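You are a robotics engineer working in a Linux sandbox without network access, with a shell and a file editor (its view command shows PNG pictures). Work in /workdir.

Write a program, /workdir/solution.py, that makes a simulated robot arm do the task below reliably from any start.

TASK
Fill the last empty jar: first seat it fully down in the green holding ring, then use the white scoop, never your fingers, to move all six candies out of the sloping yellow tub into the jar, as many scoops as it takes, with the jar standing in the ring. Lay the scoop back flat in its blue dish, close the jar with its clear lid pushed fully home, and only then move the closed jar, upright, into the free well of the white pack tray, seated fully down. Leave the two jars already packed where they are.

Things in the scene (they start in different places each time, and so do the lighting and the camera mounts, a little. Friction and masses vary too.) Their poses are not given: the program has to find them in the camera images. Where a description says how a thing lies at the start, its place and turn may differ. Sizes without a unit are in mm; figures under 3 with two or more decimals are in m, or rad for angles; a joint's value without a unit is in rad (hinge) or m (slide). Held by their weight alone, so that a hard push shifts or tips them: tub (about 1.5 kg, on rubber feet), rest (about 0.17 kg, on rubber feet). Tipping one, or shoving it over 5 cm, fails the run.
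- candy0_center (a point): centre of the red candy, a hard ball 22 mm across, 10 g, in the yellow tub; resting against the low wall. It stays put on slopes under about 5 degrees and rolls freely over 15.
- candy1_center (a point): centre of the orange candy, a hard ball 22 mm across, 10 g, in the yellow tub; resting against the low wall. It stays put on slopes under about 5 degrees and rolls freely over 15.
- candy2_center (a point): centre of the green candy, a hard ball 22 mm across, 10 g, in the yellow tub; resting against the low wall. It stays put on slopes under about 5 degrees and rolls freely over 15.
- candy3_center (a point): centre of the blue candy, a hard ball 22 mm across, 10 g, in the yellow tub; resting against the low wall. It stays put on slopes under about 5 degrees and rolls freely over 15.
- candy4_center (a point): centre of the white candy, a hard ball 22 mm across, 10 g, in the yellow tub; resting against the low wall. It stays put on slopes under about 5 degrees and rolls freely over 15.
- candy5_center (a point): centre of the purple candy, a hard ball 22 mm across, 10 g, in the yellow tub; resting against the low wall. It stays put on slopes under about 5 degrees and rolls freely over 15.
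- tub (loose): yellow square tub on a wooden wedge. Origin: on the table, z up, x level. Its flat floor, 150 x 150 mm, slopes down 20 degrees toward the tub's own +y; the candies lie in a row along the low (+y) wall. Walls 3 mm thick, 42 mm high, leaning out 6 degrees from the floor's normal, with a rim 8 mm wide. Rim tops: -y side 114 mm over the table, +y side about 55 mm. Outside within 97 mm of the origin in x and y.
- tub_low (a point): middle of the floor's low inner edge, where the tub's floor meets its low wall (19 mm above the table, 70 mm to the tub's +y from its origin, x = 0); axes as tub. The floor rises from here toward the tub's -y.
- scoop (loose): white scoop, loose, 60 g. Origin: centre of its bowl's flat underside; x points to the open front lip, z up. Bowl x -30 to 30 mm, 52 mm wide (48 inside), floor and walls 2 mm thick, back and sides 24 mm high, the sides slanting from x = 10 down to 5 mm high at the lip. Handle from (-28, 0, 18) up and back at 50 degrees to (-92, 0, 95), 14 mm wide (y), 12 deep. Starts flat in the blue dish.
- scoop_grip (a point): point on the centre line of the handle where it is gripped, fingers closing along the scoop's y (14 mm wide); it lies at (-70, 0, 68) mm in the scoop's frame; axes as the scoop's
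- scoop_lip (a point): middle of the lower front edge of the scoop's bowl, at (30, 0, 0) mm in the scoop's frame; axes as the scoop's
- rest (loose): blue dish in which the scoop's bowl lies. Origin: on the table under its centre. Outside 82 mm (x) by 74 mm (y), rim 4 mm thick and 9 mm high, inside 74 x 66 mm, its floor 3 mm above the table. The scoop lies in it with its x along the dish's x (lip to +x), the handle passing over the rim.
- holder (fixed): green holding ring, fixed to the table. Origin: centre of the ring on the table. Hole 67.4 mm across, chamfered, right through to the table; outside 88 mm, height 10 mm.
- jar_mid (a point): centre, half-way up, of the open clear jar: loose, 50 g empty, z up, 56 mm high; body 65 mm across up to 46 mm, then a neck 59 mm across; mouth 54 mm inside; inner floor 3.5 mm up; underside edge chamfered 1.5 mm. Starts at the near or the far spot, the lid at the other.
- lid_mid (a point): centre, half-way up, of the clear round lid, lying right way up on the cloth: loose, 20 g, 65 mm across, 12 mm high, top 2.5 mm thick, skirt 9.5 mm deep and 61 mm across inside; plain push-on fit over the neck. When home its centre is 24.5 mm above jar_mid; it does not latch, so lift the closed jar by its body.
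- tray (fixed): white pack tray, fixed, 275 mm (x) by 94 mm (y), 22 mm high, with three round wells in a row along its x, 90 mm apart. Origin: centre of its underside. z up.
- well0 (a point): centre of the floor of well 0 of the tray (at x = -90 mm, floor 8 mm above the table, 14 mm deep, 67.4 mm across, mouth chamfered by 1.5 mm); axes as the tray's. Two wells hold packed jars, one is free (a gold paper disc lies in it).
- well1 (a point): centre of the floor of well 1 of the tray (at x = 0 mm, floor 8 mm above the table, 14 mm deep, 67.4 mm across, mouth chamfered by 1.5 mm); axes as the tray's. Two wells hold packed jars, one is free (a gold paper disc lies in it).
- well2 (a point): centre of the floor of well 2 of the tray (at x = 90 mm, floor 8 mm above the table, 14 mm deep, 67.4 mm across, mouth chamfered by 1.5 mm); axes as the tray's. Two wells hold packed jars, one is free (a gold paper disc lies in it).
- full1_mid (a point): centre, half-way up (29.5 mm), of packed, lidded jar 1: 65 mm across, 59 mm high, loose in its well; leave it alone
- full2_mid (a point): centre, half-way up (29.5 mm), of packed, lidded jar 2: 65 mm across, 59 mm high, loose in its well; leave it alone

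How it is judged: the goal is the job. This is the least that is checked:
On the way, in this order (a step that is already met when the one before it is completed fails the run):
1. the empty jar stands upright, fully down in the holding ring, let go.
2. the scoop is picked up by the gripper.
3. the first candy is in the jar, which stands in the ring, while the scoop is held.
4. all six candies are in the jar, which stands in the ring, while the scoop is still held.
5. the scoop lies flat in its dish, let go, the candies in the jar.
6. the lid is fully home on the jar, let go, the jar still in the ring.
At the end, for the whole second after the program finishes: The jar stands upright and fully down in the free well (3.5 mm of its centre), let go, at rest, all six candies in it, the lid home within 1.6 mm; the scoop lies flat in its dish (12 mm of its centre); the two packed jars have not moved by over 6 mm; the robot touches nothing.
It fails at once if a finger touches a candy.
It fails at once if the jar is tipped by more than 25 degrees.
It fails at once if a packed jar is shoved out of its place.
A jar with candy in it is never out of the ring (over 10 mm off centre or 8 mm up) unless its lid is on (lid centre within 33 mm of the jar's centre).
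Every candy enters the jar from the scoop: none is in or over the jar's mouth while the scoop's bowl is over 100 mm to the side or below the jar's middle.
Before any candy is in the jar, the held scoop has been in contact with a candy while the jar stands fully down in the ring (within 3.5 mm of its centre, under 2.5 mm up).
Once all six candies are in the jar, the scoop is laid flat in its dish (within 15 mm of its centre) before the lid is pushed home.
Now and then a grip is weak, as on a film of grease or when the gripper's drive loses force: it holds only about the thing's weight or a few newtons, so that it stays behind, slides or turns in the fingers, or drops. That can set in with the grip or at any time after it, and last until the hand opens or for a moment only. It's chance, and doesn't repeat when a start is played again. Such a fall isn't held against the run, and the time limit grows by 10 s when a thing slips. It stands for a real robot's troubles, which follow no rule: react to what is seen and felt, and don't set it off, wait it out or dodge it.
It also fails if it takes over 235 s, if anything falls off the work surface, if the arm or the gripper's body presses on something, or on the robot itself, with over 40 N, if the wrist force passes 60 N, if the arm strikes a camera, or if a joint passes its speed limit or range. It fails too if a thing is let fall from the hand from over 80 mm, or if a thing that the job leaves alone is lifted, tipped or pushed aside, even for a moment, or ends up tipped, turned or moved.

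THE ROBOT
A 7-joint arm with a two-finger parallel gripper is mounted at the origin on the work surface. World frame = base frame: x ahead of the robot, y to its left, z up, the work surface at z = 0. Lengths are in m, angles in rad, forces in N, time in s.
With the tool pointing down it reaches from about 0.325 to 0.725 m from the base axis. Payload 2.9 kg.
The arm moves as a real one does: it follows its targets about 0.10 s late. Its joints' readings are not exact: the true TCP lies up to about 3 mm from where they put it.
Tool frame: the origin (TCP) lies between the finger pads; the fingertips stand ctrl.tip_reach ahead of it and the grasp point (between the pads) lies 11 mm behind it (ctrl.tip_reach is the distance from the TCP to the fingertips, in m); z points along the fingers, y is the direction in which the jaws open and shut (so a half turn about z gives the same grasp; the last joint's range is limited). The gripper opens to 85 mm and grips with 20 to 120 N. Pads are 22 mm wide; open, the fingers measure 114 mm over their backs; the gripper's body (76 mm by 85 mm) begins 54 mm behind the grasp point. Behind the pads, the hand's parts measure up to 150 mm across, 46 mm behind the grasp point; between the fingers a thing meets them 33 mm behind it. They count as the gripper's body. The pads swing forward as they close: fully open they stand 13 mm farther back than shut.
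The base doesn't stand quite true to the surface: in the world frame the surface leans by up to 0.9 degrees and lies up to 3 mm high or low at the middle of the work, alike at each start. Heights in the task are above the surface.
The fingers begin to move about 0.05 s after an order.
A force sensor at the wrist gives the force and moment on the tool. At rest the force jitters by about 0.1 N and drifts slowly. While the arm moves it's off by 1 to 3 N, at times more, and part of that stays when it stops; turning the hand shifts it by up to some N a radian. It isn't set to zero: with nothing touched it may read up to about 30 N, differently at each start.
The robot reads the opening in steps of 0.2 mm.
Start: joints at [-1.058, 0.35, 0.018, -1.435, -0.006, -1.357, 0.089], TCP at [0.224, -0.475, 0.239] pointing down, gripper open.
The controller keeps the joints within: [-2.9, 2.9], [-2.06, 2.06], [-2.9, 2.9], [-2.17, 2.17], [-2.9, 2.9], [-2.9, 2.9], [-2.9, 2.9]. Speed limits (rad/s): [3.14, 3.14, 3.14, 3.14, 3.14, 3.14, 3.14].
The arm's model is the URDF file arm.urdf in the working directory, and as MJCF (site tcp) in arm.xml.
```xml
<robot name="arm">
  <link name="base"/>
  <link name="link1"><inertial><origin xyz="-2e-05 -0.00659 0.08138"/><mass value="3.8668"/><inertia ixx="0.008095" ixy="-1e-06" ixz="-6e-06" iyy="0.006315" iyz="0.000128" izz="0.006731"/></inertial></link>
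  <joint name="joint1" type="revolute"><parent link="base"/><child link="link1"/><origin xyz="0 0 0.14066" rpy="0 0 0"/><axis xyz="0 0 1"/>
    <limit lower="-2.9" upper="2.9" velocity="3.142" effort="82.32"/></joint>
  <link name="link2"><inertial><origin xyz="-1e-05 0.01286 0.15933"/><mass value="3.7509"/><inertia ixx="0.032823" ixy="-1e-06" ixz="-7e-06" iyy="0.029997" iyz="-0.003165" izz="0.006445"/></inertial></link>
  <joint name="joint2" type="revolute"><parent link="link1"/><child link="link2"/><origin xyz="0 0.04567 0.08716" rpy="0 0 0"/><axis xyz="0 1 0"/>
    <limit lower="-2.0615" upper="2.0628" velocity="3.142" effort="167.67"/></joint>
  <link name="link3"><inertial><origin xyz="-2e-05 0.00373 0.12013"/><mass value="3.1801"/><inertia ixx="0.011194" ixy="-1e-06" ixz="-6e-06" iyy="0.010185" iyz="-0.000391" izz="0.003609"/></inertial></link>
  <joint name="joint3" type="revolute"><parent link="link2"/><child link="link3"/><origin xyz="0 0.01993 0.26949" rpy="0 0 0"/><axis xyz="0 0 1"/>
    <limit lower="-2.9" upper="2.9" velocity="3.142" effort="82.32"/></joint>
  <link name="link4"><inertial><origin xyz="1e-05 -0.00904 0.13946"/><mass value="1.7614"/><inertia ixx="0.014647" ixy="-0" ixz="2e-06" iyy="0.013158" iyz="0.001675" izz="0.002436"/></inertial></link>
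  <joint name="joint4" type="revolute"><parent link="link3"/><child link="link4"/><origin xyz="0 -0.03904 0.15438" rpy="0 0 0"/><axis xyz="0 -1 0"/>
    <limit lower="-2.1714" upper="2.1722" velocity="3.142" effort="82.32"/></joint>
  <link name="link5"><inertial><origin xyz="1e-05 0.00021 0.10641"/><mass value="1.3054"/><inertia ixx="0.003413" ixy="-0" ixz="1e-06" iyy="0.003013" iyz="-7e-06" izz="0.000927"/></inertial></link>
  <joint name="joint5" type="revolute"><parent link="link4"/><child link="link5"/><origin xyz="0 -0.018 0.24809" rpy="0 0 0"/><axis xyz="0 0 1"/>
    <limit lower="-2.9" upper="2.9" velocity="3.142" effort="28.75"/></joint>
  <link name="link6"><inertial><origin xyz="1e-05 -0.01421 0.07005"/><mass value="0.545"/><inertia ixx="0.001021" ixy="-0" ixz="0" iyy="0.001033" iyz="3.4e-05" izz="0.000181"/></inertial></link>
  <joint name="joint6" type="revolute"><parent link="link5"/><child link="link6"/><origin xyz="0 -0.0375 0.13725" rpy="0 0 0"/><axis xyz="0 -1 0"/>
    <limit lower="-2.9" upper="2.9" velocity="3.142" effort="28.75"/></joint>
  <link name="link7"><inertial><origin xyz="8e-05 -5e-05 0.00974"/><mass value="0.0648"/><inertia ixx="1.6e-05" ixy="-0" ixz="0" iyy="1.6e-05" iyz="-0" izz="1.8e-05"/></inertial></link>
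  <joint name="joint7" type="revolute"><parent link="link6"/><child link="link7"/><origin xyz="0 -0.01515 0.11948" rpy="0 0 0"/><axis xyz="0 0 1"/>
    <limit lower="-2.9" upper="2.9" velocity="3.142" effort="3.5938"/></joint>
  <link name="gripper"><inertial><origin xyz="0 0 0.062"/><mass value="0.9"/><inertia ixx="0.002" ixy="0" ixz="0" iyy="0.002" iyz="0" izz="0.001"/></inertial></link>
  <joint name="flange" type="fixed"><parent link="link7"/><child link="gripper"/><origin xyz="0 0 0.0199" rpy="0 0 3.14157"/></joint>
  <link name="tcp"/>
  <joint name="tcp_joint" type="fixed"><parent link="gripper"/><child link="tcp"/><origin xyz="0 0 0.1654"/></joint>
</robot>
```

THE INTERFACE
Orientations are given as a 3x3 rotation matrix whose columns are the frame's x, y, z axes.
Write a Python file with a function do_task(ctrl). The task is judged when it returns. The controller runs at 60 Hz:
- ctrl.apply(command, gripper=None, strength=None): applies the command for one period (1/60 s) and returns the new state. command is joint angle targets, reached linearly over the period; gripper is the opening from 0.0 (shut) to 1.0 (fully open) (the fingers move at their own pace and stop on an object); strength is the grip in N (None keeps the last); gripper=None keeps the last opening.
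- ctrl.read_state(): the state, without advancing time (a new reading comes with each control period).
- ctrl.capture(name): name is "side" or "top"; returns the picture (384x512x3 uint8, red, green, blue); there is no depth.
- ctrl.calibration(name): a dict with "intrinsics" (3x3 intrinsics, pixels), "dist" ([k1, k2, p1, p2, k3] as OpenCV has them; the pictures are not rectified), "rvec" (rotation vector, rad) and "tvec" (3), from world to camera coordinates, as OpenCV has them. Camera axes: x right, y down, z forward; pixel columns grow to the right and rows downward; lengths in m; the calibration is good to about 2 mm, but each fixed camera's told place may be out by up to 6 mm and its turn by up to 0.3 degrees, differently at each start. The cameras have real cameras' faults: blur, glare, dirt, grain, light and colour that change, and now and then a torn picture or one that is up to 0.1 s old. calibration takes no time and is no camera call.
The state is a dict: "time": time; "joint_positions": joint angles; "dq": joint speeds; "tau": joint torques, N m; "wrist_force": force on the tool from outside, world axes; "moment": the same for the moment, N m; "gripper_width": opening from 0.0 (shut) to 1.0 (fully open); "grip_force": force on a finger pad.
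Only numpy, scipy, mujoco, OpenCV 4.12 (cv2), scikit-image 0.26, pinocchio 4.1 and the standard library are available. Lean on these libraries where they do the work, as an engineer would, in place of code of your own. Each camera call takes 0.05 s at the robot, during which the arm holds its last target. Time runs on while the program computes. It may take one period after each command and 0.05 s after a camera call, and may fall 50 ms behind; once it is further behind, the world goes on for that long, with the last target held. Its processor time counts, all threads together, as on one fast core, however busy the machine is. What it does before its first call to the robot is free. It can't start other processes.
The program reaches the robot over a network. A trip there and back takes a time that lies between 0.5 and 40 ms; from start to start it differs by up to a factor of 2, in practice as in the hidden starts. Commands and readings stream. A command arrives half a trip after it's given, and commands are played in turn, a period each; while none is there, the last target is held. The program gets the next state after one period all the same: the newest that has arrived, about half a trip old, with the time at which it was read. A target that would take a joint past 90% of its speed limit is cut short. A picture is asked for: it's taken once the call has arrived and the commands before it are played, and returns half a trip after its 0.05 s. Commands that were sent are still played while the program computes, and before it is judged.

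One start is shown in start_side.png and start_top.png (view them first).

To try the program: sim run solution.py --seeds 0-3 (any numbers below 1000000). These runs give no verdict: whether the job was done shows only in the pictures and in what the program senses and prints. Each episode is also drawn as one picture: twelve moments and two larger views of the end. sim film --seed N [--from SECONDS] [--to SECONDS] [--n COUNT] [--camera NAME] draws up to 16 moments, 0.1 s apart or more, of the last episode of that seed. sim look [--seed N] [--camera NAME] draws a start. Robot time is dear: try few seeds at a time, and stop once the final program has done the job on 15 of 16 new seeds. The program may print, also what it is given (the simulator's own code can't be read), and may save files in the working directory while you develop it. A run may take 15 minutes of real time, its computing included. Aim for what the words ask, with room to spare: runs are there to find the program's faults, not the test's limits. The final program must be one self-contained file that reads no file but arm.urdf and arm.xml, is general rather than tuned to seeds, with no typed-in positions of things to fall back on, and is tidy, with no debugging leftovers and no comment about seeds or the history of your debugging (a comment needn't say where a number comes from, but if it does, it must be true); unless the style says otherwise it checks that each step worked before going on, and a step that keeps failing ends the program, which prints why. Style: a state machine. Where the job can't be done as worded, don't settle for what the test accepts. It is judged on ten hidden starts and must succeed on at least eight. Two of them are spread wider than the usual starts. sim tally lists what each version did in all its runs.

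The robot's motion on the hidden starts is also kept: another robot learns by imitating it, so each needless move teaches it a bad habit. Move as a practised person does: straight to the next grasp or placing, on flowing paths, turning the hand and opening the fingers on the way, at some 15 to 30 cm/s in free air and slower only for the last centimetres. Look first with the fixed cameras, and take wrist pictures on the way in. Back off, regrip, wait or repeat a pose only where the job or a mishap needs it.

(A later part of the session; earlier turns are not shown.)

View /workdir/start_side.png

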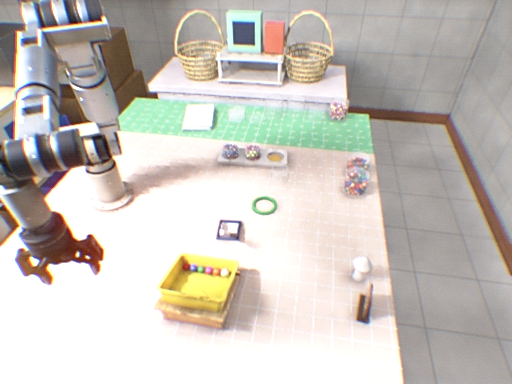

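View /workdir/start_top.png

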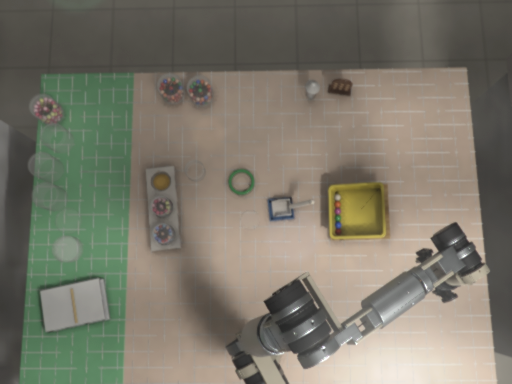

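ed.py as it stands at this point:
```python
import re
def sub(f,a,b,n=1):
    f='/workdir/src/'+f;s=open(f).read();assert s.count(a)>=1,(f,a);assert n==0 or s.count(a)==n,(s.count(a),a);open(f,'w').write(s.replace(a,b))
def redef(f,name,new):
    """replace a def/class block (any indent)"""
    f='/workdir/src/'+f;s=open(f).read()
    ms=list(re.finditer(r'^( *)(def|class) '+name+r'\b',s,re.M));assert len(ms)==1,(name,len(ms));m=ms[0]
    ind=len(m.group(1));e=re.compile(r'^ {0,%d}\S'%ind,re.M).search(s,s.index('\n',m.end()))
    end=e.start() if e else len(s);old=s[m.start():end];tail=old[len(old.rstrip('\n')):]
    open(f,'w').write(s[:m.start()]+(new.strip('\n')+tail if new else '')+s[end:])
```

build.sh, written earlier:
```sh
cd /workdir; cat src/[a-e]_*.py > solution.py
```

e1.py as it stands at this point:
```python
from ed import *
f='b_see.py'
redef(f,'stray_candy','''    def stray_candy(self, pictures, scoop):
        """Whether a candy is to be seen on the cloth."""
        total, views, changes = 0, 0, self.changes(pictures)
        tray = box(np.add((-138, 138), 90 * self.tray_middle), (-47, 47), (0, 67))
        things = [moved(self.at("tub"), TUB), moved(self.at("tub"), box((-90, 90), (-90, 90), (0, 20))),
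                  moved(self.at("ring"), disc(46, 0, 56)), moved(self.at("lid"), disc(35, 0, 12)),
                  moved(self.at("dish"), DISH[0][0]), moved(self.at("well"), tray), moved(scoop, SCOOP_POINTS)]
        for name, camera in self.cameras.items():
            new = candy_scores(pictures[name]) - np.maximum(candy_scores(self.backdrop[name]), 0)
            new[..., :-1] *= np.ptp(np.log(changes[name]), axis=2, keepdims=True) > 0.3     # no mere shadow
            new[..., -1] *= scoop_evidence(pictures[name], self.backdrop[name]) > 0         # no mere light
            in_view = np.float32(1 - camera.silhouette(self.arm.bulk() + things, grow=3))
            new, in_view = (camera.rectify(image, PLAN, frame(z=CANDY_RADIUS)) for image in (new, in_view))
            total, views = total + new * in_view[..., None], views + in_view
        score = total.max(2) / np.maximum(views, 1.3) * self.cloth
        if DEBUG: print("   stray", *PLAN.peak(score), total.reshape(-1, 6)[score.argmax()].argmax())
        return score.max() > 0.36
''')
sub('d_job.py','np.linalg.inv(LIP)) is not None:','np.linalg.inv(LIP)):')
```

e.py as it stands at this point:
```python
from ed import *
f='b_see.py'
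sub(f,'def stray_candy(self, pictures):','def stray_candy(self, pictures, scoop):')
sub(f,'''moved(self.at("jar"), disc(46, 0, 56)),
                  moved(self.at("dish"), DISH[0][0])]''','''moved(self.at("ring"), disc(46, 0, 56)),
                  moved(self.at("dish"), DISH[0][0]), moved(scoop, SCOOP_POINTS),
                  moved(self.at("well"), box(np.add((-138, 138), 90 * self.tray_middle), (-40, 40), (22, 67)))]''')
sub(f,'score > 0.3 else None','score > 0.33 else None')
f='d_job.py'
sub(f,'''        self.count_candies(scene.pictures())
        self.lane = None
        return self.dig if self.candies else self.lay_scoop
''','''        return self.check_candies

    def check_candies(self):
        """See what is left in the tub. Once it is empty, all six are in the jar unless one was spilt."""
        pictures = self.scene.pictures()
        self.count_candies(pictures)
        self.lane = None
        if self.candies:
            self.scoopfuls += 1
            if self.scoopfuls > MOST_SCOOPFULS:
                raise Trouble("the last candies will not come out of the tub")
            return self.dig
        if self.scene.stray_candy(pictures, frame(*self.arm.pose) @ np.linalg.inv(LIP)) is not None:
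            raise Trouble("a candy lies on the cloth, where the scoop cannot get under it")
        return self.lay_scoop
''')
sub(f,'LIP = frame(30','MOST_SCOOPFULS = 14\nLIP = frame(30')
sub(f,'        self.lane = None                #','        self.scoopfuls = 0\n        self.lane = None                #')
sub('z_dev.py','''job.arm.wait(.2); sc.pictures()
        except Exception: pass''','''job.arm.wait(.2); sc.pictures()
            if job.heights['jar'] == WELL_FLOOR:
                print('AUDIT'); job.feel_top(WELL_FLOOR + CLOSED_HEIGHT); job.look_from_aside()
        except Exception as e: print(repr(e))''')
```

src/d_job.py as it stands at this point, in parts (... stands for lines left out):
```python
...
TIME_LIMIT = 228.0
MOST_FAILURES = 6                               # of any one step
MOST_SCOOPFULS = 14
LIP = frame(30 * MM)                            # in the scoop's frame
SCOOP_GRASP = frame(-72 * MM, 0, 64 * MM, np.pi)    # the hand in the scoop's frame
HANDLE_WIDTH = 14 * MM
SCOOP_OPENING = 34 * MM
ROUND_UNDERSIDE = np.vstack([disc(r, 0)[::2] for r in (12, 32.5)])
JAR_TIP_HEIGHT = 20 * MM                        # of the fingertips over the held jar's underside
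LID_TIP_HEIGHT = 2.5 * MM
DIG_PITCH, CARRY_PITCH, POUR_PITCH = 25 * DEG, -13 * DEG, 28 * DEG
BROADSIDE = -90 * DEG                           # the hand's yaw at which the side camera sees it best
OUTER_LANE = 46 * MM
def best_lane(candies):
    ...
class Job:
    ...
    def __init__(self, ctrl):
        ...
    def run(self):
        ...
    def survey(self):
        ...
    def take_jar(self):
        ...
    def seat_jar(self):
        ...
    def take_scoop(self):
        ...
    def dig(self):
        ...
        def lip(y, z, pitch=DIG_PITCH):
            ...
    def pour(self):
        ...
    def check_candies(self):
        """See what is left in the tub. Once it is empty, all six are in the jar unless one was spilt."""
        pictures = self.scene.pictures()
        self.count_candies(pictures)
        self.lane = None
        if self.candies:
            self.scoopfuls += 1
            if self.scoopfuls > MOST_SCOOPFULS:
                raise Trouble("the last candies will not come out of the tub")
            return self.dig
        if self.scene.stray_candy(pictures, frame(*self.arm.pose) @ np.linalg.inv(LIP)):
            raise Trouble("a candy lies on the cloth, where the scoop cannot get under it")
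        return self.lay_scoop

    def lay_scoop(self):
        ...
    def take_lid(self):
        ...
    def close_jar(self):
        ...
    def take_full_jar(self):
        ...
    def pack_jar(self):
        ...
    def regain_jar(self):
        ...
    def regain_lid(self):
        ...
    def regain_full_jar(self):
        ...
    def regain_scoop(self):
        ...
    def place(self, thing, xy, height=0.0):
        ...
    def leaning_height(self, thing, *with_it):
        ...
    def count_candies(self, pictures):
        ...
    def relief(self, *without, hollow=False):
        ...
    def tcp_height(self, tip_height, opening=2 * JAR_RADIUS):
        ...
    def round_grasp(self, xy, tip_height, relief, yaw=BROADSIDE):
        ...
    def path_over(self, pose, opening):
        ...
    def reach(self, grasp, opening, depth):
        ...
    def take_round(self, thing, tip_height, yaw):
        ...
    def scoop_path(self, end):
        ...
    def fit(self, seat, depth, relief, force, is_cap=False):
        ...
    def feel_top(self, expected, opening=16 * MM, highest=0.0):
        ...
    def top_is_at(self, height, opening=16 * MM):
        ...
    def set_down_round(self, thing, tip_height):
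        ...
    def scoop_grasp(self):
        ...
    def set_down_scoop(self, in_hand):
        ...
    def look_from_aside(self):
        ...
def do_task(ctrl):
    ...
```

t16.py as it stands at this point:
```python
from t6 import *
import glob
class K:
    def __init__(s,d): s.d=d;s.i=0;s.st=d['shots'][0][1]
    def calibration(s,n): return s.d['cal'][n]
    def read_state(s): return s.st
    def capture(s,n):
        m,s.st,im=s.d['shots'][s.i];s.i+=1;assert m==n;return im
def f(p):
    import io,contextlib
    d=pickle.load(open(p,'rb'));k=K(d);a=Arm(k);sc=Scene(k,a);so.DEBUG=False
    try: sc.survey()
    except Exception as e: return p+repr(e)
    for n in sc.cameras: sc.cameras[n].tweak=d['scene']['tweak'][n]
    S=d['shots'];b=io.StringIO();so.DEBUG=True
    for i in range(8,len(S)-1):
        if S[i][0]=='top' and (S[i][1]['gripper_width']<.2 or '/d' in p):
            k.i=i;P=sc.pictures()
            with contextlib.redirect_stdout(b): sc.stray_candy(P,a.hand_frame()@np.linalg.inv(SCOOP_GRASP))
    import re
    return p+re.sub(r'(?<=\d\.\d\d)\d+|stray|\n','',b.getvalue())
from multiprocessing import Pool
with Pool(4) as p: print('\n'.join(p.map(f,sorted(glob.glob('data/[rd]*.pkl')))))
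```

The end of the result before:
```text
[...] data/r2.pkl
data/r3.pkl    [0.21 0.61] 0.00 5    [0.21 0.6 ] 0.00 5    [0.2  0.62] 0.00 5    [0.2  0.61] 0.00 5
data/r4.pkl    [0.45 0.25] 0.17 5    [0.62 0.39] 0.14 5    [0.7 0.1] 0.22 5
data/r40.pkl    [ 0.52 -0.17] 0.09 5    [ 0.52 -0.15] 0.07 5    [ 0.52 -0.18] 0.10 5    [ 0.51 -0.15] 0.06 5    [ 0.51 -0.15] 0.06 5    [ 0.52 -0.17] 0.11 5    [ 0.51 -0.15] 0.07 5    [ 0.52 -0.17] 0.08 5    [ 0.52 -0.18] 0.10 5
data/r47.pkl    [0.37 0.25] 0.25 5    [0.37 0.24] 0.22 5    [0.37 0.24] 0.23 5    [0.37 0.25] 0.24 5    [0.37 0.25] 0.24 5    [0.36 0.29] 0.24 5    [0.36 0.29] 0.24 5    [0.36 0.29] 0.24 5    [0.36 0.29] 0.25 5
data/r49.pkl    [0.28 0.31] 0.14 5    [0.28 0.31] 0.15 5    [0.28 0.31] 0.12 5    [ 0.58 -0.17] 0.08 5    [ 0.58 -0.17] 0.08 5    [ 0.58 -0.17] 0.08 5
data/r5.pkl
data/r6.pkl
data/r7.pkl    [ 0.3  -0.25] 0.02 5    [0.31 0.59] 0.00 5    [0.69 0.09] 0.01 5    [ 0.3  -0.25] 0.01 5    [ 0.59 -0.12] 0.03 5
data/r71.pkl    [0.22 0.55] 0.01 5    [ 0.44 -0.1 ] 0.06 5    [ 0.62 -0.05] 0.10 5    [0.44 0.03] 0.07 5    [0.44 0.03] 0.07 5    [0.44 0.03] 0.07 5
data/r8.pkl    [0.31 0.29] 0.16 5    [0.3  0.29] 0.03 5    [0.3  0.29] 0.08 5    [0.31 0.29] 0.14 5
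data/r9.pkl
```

```bash
cd /workdir && export OMP_NUM_THREADS=1 OPENBLAS_NUM_THREADS=1 && cat > e1.py <<'E'
from ed import *
f='b_see.py'
redef(f,'stray_candy','''    def stray_candy(self, pictures):
        """Whether a coloured candy is to be seen on the cloth. The white one looks too much like glare."""
        total, views, changes = 0, 0, self.changes(pictures)
        things = [moved(self.at(thing), piece) for thing, piece in (
            ("tub", TUB), ("ring", disc(46, 0, 56)), ("dish", DISH[0][0]),
            ("well", box(np.add((-138, 138), 90 * self.tray_middle), (-40, 40), (22, 67))))]
        for name, camera in self.cameras.items():
            new = (candy_scores(pictures[name]) - np.maximum(candy_scores(self.backdrop[name]), 0))[..., :-1]
            new = new * (np.ptp(np.log(changes[name]), axis=2, keepdims=True) > 0.3)    # no mere shadow
            in_view = np.float32(1 - camera.silhouette(self.arm.bulk() + things, grow=3))
            new, in_view = (camera.rectify(image, PLAN, frame(z=CANDY_RADIUS)) for image in (new, in_view))
            total, views = total + new * in_view[..., None], views + in_view
        score = total.max(2) / np.maximum(views, 1.3) * self.cloth
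        if DEBUG: print("   stray", *PLAN.peak(score))
        return score.max() > 0.33
''')
sub('d_job.py','stray_candy(pictures, frame(*self.arm.pose) @ np.linalg.inv(LIP)):','stray_candy(pictures):')
E
python3 e1.py && sh build.sh; sed -i 's/,a.hand_frame()@np.linalg.inv(SCOOP_GRASP)//' t16.py; python3 t16.py
```

```text
data/d10.pkl    [ 0.2  -0.58] 0.0    [ 0.2  -0.58] 0.0    [ 0.2  -0.58] 0.0    [ 0.2  -0.58] 0.0
data/d12.pkl    [ 0.2  -0.58] 0.0    [ 0.2  -0.58] 0.0    [ 0.2  -0.58] 0.0    [ 0.2  -0.58] 0.0
data/d13.pkl    [ 0.53 -0.16] 0.46    [ 0.53 -0.16] 0.47    [ 0.53 -0.16] 0.46    [ 0.53 -0.16] 0.46
data/d15.pkl    [ 0.2  -0.58] 0.0    [ 0.2  -0.58] 0.0    [ 0.2  -0.58] 0.0    [ 0.2  -0.58] 0.0
data/d16.pkl    [0.5  0.33] 0.10    [0.48 0.33] 0.10    [0.51 0.34] 0.04    [0.51 0.34] 0.06
data/d9.pkl    [0.51 0.33] 0.02    [0.5  0.31] 0.03    [0.49 0.32] 0.03    [0.5  0.31] 0.05
data/r0.pkl    [ 0.2  -0.58] 0.0    [ 0.2  -0.58] 0.0    [ 0.2  -0.58] 0.0
data/r1.pkl    [ 0.2  -0.58] 0.0    [ 0.2  -0.58] 0.0    [ 0.2  -0.58] 0.0
data/r10.pkl    [ 0.2  -0.58] 0.0    [ 0.2  -0.58] 0.0    [ 0.2  -0.58] 0.0
data/r11.pkl    [ 0.2  -0.58] 0.0    [ 0.2  -0.58] 0.0    [ 0.2  -0.58] 0.0
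data/r12.pkl    [ 0.2  -0.58] 0.0    [ 0.2  -0.58] 0.0    [ 0.2  -0.58] 0.0
data/r13.pkl
data/r14.pkl    [0.29 0.25] 0.01    [0.21 0.25] 0.09    [0.29 0.26] 0.05
data/r15.pkl
data/r16.pkl
data/r2.pkl
data/r3.pkl    [ 0.2  -0.58] 0.0    [ 0.2  -0.58] 0.0    [ 0.2  -0.58] 0.0    [ 0.2  -0.58] 0.0
data/r4.pkl    [ 0.64 -0.29] 0.14    [ 0.6  -0.35] 0.16    [0.43 0.25] 0.07
data/r40.pkl    [ 0.2  -0.58] 0.0    [ 0.2  -0.58] 0.0    [ 0.2  -0.58] 0.0    [ 0.2  -0.58] 0.0    [ 0.2  -0.58] 0.0    [ 0.2  -0.58] 0.0    [ 0.2  -0.58] 0.0    [ 0.2  -0.58] 0.0    [ 0.2  -0.58] 0.0
data/r47.pkl    [0.22 0.26] 0.09    [0.23 0.27] 0.18    [0.23 0.26] 0.19    [0.22 0.26] 0.12    [0.23 0.27] 0.13    [0.23 0.27] 0.17    [0.22 0.26] 0.12    [0.22 0.26] 0.16    [0.22 0.26] 0.09
data/r49.pkl    [0.25 0.33] 0.05    [0.25 0.34] 0.01    [0.26 0.33] 0.04    [ 0.5  -0.39] 0.00    [ 0.5  -0.39] 0.00    [ 0.5  -0.39] 0.00
data/r5.pkl
data/r6.pkl
data/r7.pkl    [ 0.2  -0.58] 0.0    [ 0.2  -0.58] 0.0    [ 0.2  -0.58] 0.0    [ 0.2  -0.58] 0.0    [ 0.2  -0.58] 0.0
data/r71.pkl    [ 0.2  -0.58] 0.0    [ 0.2  -0.58] 0.0    [ 0.55 -0.31] 0.00    [ 0.2  -0.58] 0.0    [ 0.2  -0.58] 0.0    [ 0.2  -0.58] 0.0
data/r8.pkl    [0.33 0.28] 0.06    [0.33 0.28] 0.01    [0.32 0.27] 0.00    [0.33 0.28] 0.00
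data/r9.pkl
```

```bash
cd /workdir && sed -i 's/return score.max() > 0.33/return score.max() > 0.35/' src/b_see.py && sh build.sh; sim film --seed 40 --from 5.5 --to 13 --n 16; cat tb.py; python3 tb.py 40 6.5 12.4 0.15
```

```text
picture: /workdir/pics/part_0_40.png
import pickle,sys,numpy as np
from solution import *
from probe import fk
np.set_printoptions(precision=2,suppress=True,linewidth=200,threshold=100000)
D=pickle.load(open(f'data/r{sys.argv[1]}.pkl','rb'));a,b,k=float(sys.argv[2]),float(sys.argv[3]),int(sys.argv[4])
L=[l for l in D['log'] if a<=l[0]['time']<=b][::k]
print(np.array([np.r_[s['time'],p[:3]*1e3,p[3:5]/DEG,(fk(s['joint_positions'])[0]-fk(q)[0])*1e3,s['wrist_force']-z[:3],s['moment']-z[3:],s['gripper_width']*85,s['grip_force']] for s,p,z,q in L]))
Traceback (most recent call last):
  File "/workdir/tb.py", line 5, in <module>
    D=pickle.load(open(f'data/r{sys.argv[1]}.pkl','rb'));a,b,k=float(sys.argv[2]),float(sys.argv[3]),int(sys.argv[4])
                                                                                                     ~~~^^^^^^^^^^^^^
ValueError: invalid literal for int() with base 10: '0.15'
```

View /workdir/pics/part_0_40.png

```bash
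cd /workdir && python3 tb.py 40 6.5 16.4 8; grep -B1 -A3 'hand \[' last.txt | grep 'hand\|offset\|gripped'
```

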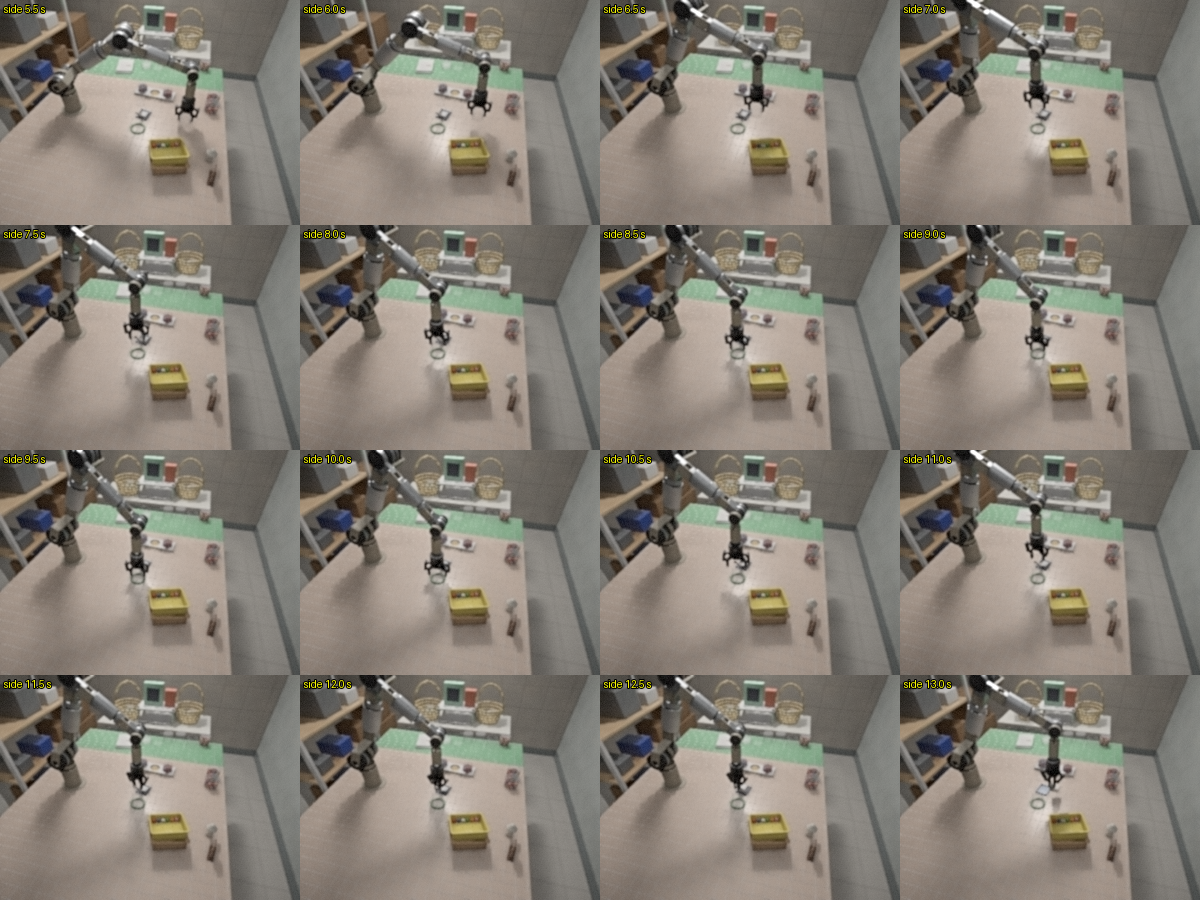

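```text
[[   6.5   521.36  -46.46  112.69  -84.83    0.     28.75   13.23  -11.48    0.29   -2.37    0.49   -0.04    0.03   -0.01   62.67   46.84]
 [   6.63  490.    -59.82  126.64  -84.35    0.     28.57   13.87  -11.11   -1.48    1.28    0.25   -0.01    0.02   -0.     62.67   46.82]
 [   6.77  464.97  -70.48  136.49  -84.12    0.     24.06   11.7    -6.97   -0.11   -1.53    0.11   -0.02    0.01    0.     62.67   46.81]
 [   6.9   452.49  -75.8   135.11  -84.      0.     12.91    7.44    3.22   -0.77    0.22   -0.24    0.      0.02    0.01   62.67   46.8 ]
 [   7.03  452.41  -75.83  123.27  -84.      0.      1.41    0.71   11.47    0.04   -0.82   -0.06   -0.06    0.     -0.01   62.67   46.82]
 [   7.17  452.41  -75.83  112.36  -84.      0.      0.9     1.1    12.38   -1.16    0.04   -0.34    0.03   -0.02    0.     62.67   46.83]
 [   7.3   452.41  -75.83  101.69  -84.      0.      0.47    0.44   10.96   -0.42    1.11   -0.1     0.     -0.01    0.     62.67   46.84]
 [   7.43  452.41  -75.83   91.03  -84.      0.      0.26    0.05    9.99   -0.03   -0.12    1.38   -0.11    0.02    0.01   62.67   46.99]
 [   7.57  452.41  -75.83   80.36  -84.      0.      0.15    0.09    9.43    0.98    0.27   -0.6     0.03   -0.02   -0.     62.67   46.98]
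 [   7.7   452.41  -75.83   69.69  -84.      0.      0.09    0.04    9.16    0.56    0.21   -0.49    0.01   -0.     -0.     62.67   46.97]
 [   7.83  452.41  -75.83   59.03  -84.      0.      0.1     0.06    9.08   -0.44    0.4    -0.12    0.     -0.01    0.     62.67   46.97]
 [   7.97  452.41  -75.83   48.36  -84.      0.      0.11    0.08    9.05    0.13   -0.38    0.51    0.01   -0.01   -0.     62.67   46.97]
 [   8.1   452.41  -75.83   37.69  -84.      0.      0.12    0.09    9.04    0.17   -0.57   -0.1     0.01    0.     -0.     62.67   46.97]
 [   8.23  452.41  -75.83   27.03  -84.      0.      0.12    0.11    9.04    0.23    0.02   -0.71    0.      0.01    0.     62.67   46.97]
 [   8.37  452.41  -75.83   17.58  -84.      0.      0.1     0.09    7.85    0.01   -0.32    0.19    0.01   -0.     -0.     62.67   46.97]
 [   8.5   452.46  -75.84   14.56  -84.      0.     -0.29    0.07    2.45   -0.36    0.06   -0.74    0.      0.01   -0.     62.67   46.97]
 [   8.63  452.53  -75.84   12.56  -84.      0.      0.02   -0.01    1.74   -0.13   -0.29   -0.05   -0.     -0.01    0.     62.67   46.97]
 [   8.77  452.43  -75.83   10.56  -84.      0.      0.21    0.      1.78    0.23    0.24    0.34   -0.      0.     -0.     62.67   46.97]
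 [   8.9   452.34  -75.82    8.56  -84.      0.      0.16    0.01    1.77    0.01    0.01    0.16   -0.01    0.     -0.01   62.67   46.97]
 [   9.03  452.33  -75.82    6.56  -84.      0.      0.07    0.03    1.74    0.12   -0.01    0.18    0.     -0.01   -0.     62.67   46.97]
 [   9.17  452.35  -75.83    4.56  -84.      0.      0.02    0.02    1.71    0.01    0.31   -0.45   -0.      0.     -0.     62.67   46.97]
 [   9.3   452.3   -75.8     3.43  -84.      0.      0.62   -0.26    0.98   -0.26   -0.63   -0.11   -0.05   -0.02    0.01   62.67   46.97]
 [   9.43  452.04  -75.67    1.43  -84.      0.      0.8    -0.4     1.67   -0.03   -0.56    0.26   -0.11   -0.03    0.     62.67   46.97]
 [   9.57  451.81  -75.53   -0.57  -84.      0.      0.83   -0.55    1.78    0.36   -1.46    0.23   -0.22   -0.09   -0.     62.67   46.96]
 [   9.7   451.77  -75.47   -1.32  -84.      0.      0.81   -0.67    1.93    0.25    0.32   13.53    0.03    0.05   -0.01   62.67   48.38]
 [   9.83  451.77  -75.47   -1.15  -84.      0.      0.82   -0.66    1.76   -0.61    0.68   15.27    0.11    0.22   -0.     62.67   48.64]
 [   9.97  451.94  -77.13   20.83  -84.      0.     -0.14   -0.08   -0.43   -0.14    0.05    0.38   -0.      0.     -0.     78.49    0.  ]
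 [  10.1   451.94  -77.13   28.63  -84.      0.     -0.31   -0.19   -8.3     0.22   -0.35    0.34   -0.01   -0.02    0.     84.98    0.  ]
 [  10.23  451.94  -77.13   52.84  -84.      0.     -5.27   -0.23  -25.69    1.01   -0.72   -0.76   -0.01    0.02   -0.     84.98    0.  ]
 [  10.37  451.94  -77.13   87.19  -84.      0.     -5.29   -0.75  -33.79    0.66   -0.03    0.18    0.01   -0.02    0.01   84.98    0.  ]
 [  10.5   451.94  -77.13  112.36  -84.      0.     -4.06   -1.34  -25.57    0.1    -0.05    1.77    0.01   -0.01    0.     84.98    0.  ]
 [  10.63  451.16  -73.49  121.92  -85.53    0.     -2.8    -5.3   -11.97   -0.48   -0.1     0.7    -0.01   -0.     -0.     84.98    0.  ]
 [  10.77  448.16  -59.62  122.09  -91.39    0.      0.11  -13.6    -3.48   -0.57   -0.5     0.09   -0.01    0.07   -0.     84.98    0.  ]
 [  10.9   444.27  -41.6   122.09  -98.76    0.      4.81  -15.8    -0.86   -0.55   -0.48   -0.35    0.03    0.03   -0.     71.69    0.  ]
 [  11.03  441.35  -28.05  120.48 -101.37    0.      3.34  -11.53    0.78   -0.47   -0.35    0.26    0.02   -0.     -0.     52.54    0.  ]
 [  11.17  441.24  -27.53  105.57 -101.44    0.      1.98    3.4    12.48    0.52    5.25   -0.8     0.34    0.      0.     34.34    0.  ]
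 [  11.3   441.24  -27.53   88.44 -101.44    0.      1.49   -0.23   16.35   -0.32   -1.01   -0.43   -0.01    0.01    0.01   34.02    0.  ]
 [  11.43  441.24  -27.53   76.86 -101.44    0.      0.87   -0.17   11.98   -0.61    0.5    -0.02    0.04    0.      0.01   34.02    0.  ]
 [  11.57  441.24  -27.53   68.61 -101.44    0.      0.58   -0.23    8.13    0.1    -0.62   -0.2     0.     -0.01    0.     34.02    0.  ]
 [  11.7   441.24  -27.53   67.03 -101.44    0.     -0.06   -1.47    2.     -0.24   -0.56   -0.38   -0.03    0.01    0.     34.02    0.  ]
 [  11.83  441.24  -27.53   67.03 -101.44    0.      0.05   -0.78    0.4    -0.55   -0.19   -0.1    -0.01    0.02    0.     22.      0.04]
 [  11.97  441.24  -27.53   67.03 -101.44    0.      0.6    -0.53    0.5    -0.66   -0.72    5.62    0.07   -0.08    0.01   12.34   97.02]
 [  12.18  461.51   72.8     3.66   78.61    0.      0.6    -0.5    -0.66   -1.21   -1.23    5.89   -0.05   -0.04    0.01   12.34   97.11]
 [  12.31  461.51   72.8    11.41   78.61    0.      0.31   -0.48   -8.4     0.54   -0.19    4.9     0.1    -0.46   -0.05   12.34   96.86]
 [  12.44  461.51   72.8    24.14   78.61    0.     -5.44   -0.53  -15.77   -1.23   -0.68   -1.26   -0.07    0.1     0.     12.34   96.73]
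 [  12.57  471.8    67.79   33.87   79.64    0.9   -13.62    3.89  -12.03   -1.27   -0.05    0.04   -0.06    0.07    0.01   12.34   96.74]
 [  12.71  495.7    56.15   41.13   82.03    3.    -25.05   10.41   -8.1    -0.21   -0.15    0.65    0.01   -0.01   -0.     12.34   96.66]
 [  12.84  524.81   41.17   47.47   85.      5.6   -29.87   14.63   -7.15    0.61   -0.51    0.6     0.03   -0.02    0.     12.34   96.68]
 [  12.97  552.45   23.68   53.92   88.07    8.29  -28.66   16.89   -7.26   -0.12    0.1     0.49    0.04   -0.03    0.     12.34   96.72]
 [  13.11  578.01    3.61   60.5    91.21   11.03  -25.6    19.03   -7.45    1.12    0.23   -2.02    0.07   -0.05   -0.     12.34   96.75]
 [  13.24  601.17  -19.     67.16   94.38   13.82  -23.19   21.05   -7.53   -0.89    0.34   -0.29    0.08   -0.      0.     12.34   96.78]
 [  13.38  621.66  -44.     73.85   97.57   16.61  -20.39   23.     -7.51    1.53   -0.48   -0.03    0.09    0.01   -0.01   12.34   96.8 ]
 [  13.51  639.31  -71.2    80.51  100.73   19.37  -17.23   25.28   -7.48    1.97   -1.29   -0.08    0.09    0.02   -0.     12.34   96.81]
 [  13.64  654.47 -101.3    87.31  103.37   21.69  -13.77   29.83   -7.25    0.11   -0.1     0.05    0.08    0.03    0.     12.34   96.82]
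 [  13.78  666.92 -134.26   94.2   105.22   23.31  -10.37   36.23   -6.81   -1.37    0.95    0.04    0.12    0.04   -0.     12.34   96.83]
 [  13.91  676.35 -167.02  100.17  106.32   24.26   -8.2    36.32   -5.22    0.98    1.25    0.23    0.07    0.06   -0.01   12.34   96.87]
 [  14.04  682.38 -188.63  101.    106.99   24.85   -5.08   24.25    0.06    1.74   -0.41   -0.08    0.03    0.01    0.01   12.34   96.84]
 [  14.18  683.87 -194.01   91.64  107.16   25.     -3.98    2.84   10.18   -0.19   -1.78    0.97   -0.1     0.06   -0.04   12.34   96.86]
 [  14.31  683.87 -194.01   79.98  107.16   25.      2.57    3.89   12.76    0.65    0.46    0.95    0.09   -0.01    0.02   12.34   96.84]
 [  14.44  683.87 -194.01   69.31  107.16   25.      2.47    4.24   10.72    0.28    0.74   -0.17    0.07    0.03   -0.     12.34   96.85]
 [  14.57  683.87 -194.01   58.64  107.16   25.      1.22    1.85    9.83   -0.02   -0.15   -0.24    0.04    0.02   -0.     12.34   96.85]
 [  14.71  683.87 -194.01   47.98  107.16   25.     -0.43   -2.05    9.39    0.15   -0.29   -0.27    0.02    0.01   -0.     12.34   96.84]
 [  14.84  683.87 -194.01   37.88  107.16   25.     -0.57   -2.16    8.68   -1.08   -0.02    0.03    0.04   -0.01    0.01   12.34   96.84]
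 [  14.97  683.87 -194.01   33.57  107.16   25.     -0.43   -0.95    3.23    0.31   -0.48    0.25    0.02    0.      0.01   12.34   96.85]
 [  15.11  683.87 -194.01   31.57  107.16   25.     -0.12   -0.46    1.75   -0.05    0.75    0.34    0.      0.      0.     12.34   96.85]
 [  15.24  683.87 -194.01   29.57  107.16   25.      0.04   -0.24    1.96   -0.22   -0.08    0.03    0.01    0.      0.     12.34   96.85]
 [  15.38  683.87 -194.01   27.57  107.16   25.     -0.02   -0.24    1.93   -0.2     0.07   -0.11    0.      0.      0.01   12.34   96.85]
 [  15.51  683.7  -193.7    29.33  107.16   25.      0.12   -0.17    0.11   -0.35    0.19    2.67    0.06    0.02    0.01   12.34   96.75]
 [  15.64  682.48 -189.74   28.17  107.16   25.      1.36   -4.09    1.07   -0.35   -0.31    4.25    0.03   -0.02    0.02   12.34   97.02]
 [  15.78  680.9  -184.63   27.27  107.16   25.      1.84   -5.28   -0.87   -0.25    0.58   10.97    0.17   -0.      0.03   12.34   97.62]
 [  15.91  679.29 -179.41   26.7   107.16   25.      2.15   -4.82   -2.17   -0.63    0.58    9.18    0.08   -0.04    0.03   12.34   97.87]
 [  16.04  677.69 -174.22   26.02  107.16   25.      1.81   -4.11   -3.5    -0.28    0.01    6.73    0.08   -0.02    0.02   12.34   97.8 ]
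 [  16.18  676.28 -169.65   25.17  107.16   25.      1.25   -3.31   -4.45   -0.94    0.14    5.      0.06   -0.05    0.02   12.34   97.61]
 [  16.31  677.45 -171.46   21.16  107.16   25.      0.26    0.63    0.09    1.32   -2.51    5.73   -0.77   -0.49    0.12   12.34   97.5 ]]
       hand [ 3.12 -2.79] 0.83
       gripped 62.7 48.0 [-0.35  0.16  3.18  0.03  0.03 -0.  ]
       hand [-0.52  0.3 ] 0.95
       offset [1.07 1.66] yaw -90
       gripped 12.3 97.1 [-0.92 -0.85  5.32  0.02 -0.05  0.  ]
       hand [-0.26 -0.17] 0.87
       hand [ 1.87 -0.29] 0.83
       gripped 62.8 46.0 [ 0.82  0.2   9.45 -0.03  0.05  0.  ]
       hand [-0.64 -0.37] 0.93
       offset [ 1.65 -0.58] yaw -90
       gripped 12.0 97.5 [-0.09  0.03  3.27  0.19 -0.04 -0.  ]
       hand [ 0.01 -0.15] 0.92
       hand [1.47 0.93] 0.82
       gripped 62.8 45.4 [-0.15 -0.38  3.73 -0.03 -0.05  0.  ]
       hand [ 0.1 -0.4] 0.95
       offset [-0.19 -1.03] yaw -90
       gripped 12.0 97.5 [ 0.09 -0.24  1.42  0.03 -0.04 -0.01]
       hand [-0.24  0.24] 0.89
       gripped 61.7 43.9 [ 0.28  0.85 10.95  0.11  0.1  -0.  ]
       hand [-0.24 -0.23] 0.93
       offset [-0.91  1.46] yaw -90
       hand [0.31 0.01] 0.79
       gripped 63.1 44.5 [ 0.14 -0.04  6.22  0.03  0.02 -0.  ]
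       hand [-0.85 -0.01] 0.89
       offset [2.03 0.82] yaw -90
       gripped 12.3 97.7 [-0.4  -1.    4.24 -0.11 -0.04 -0.01]
       hand [-0.22 -0.21] 0.87
       gripped 61.7 45.1 [ 0.29 -1.14  7.24 -0.08 -0.03  0.  ]
       hand [-0.15  0.05] 0.89
       offset [-0.81  0.97] yaw -84
```

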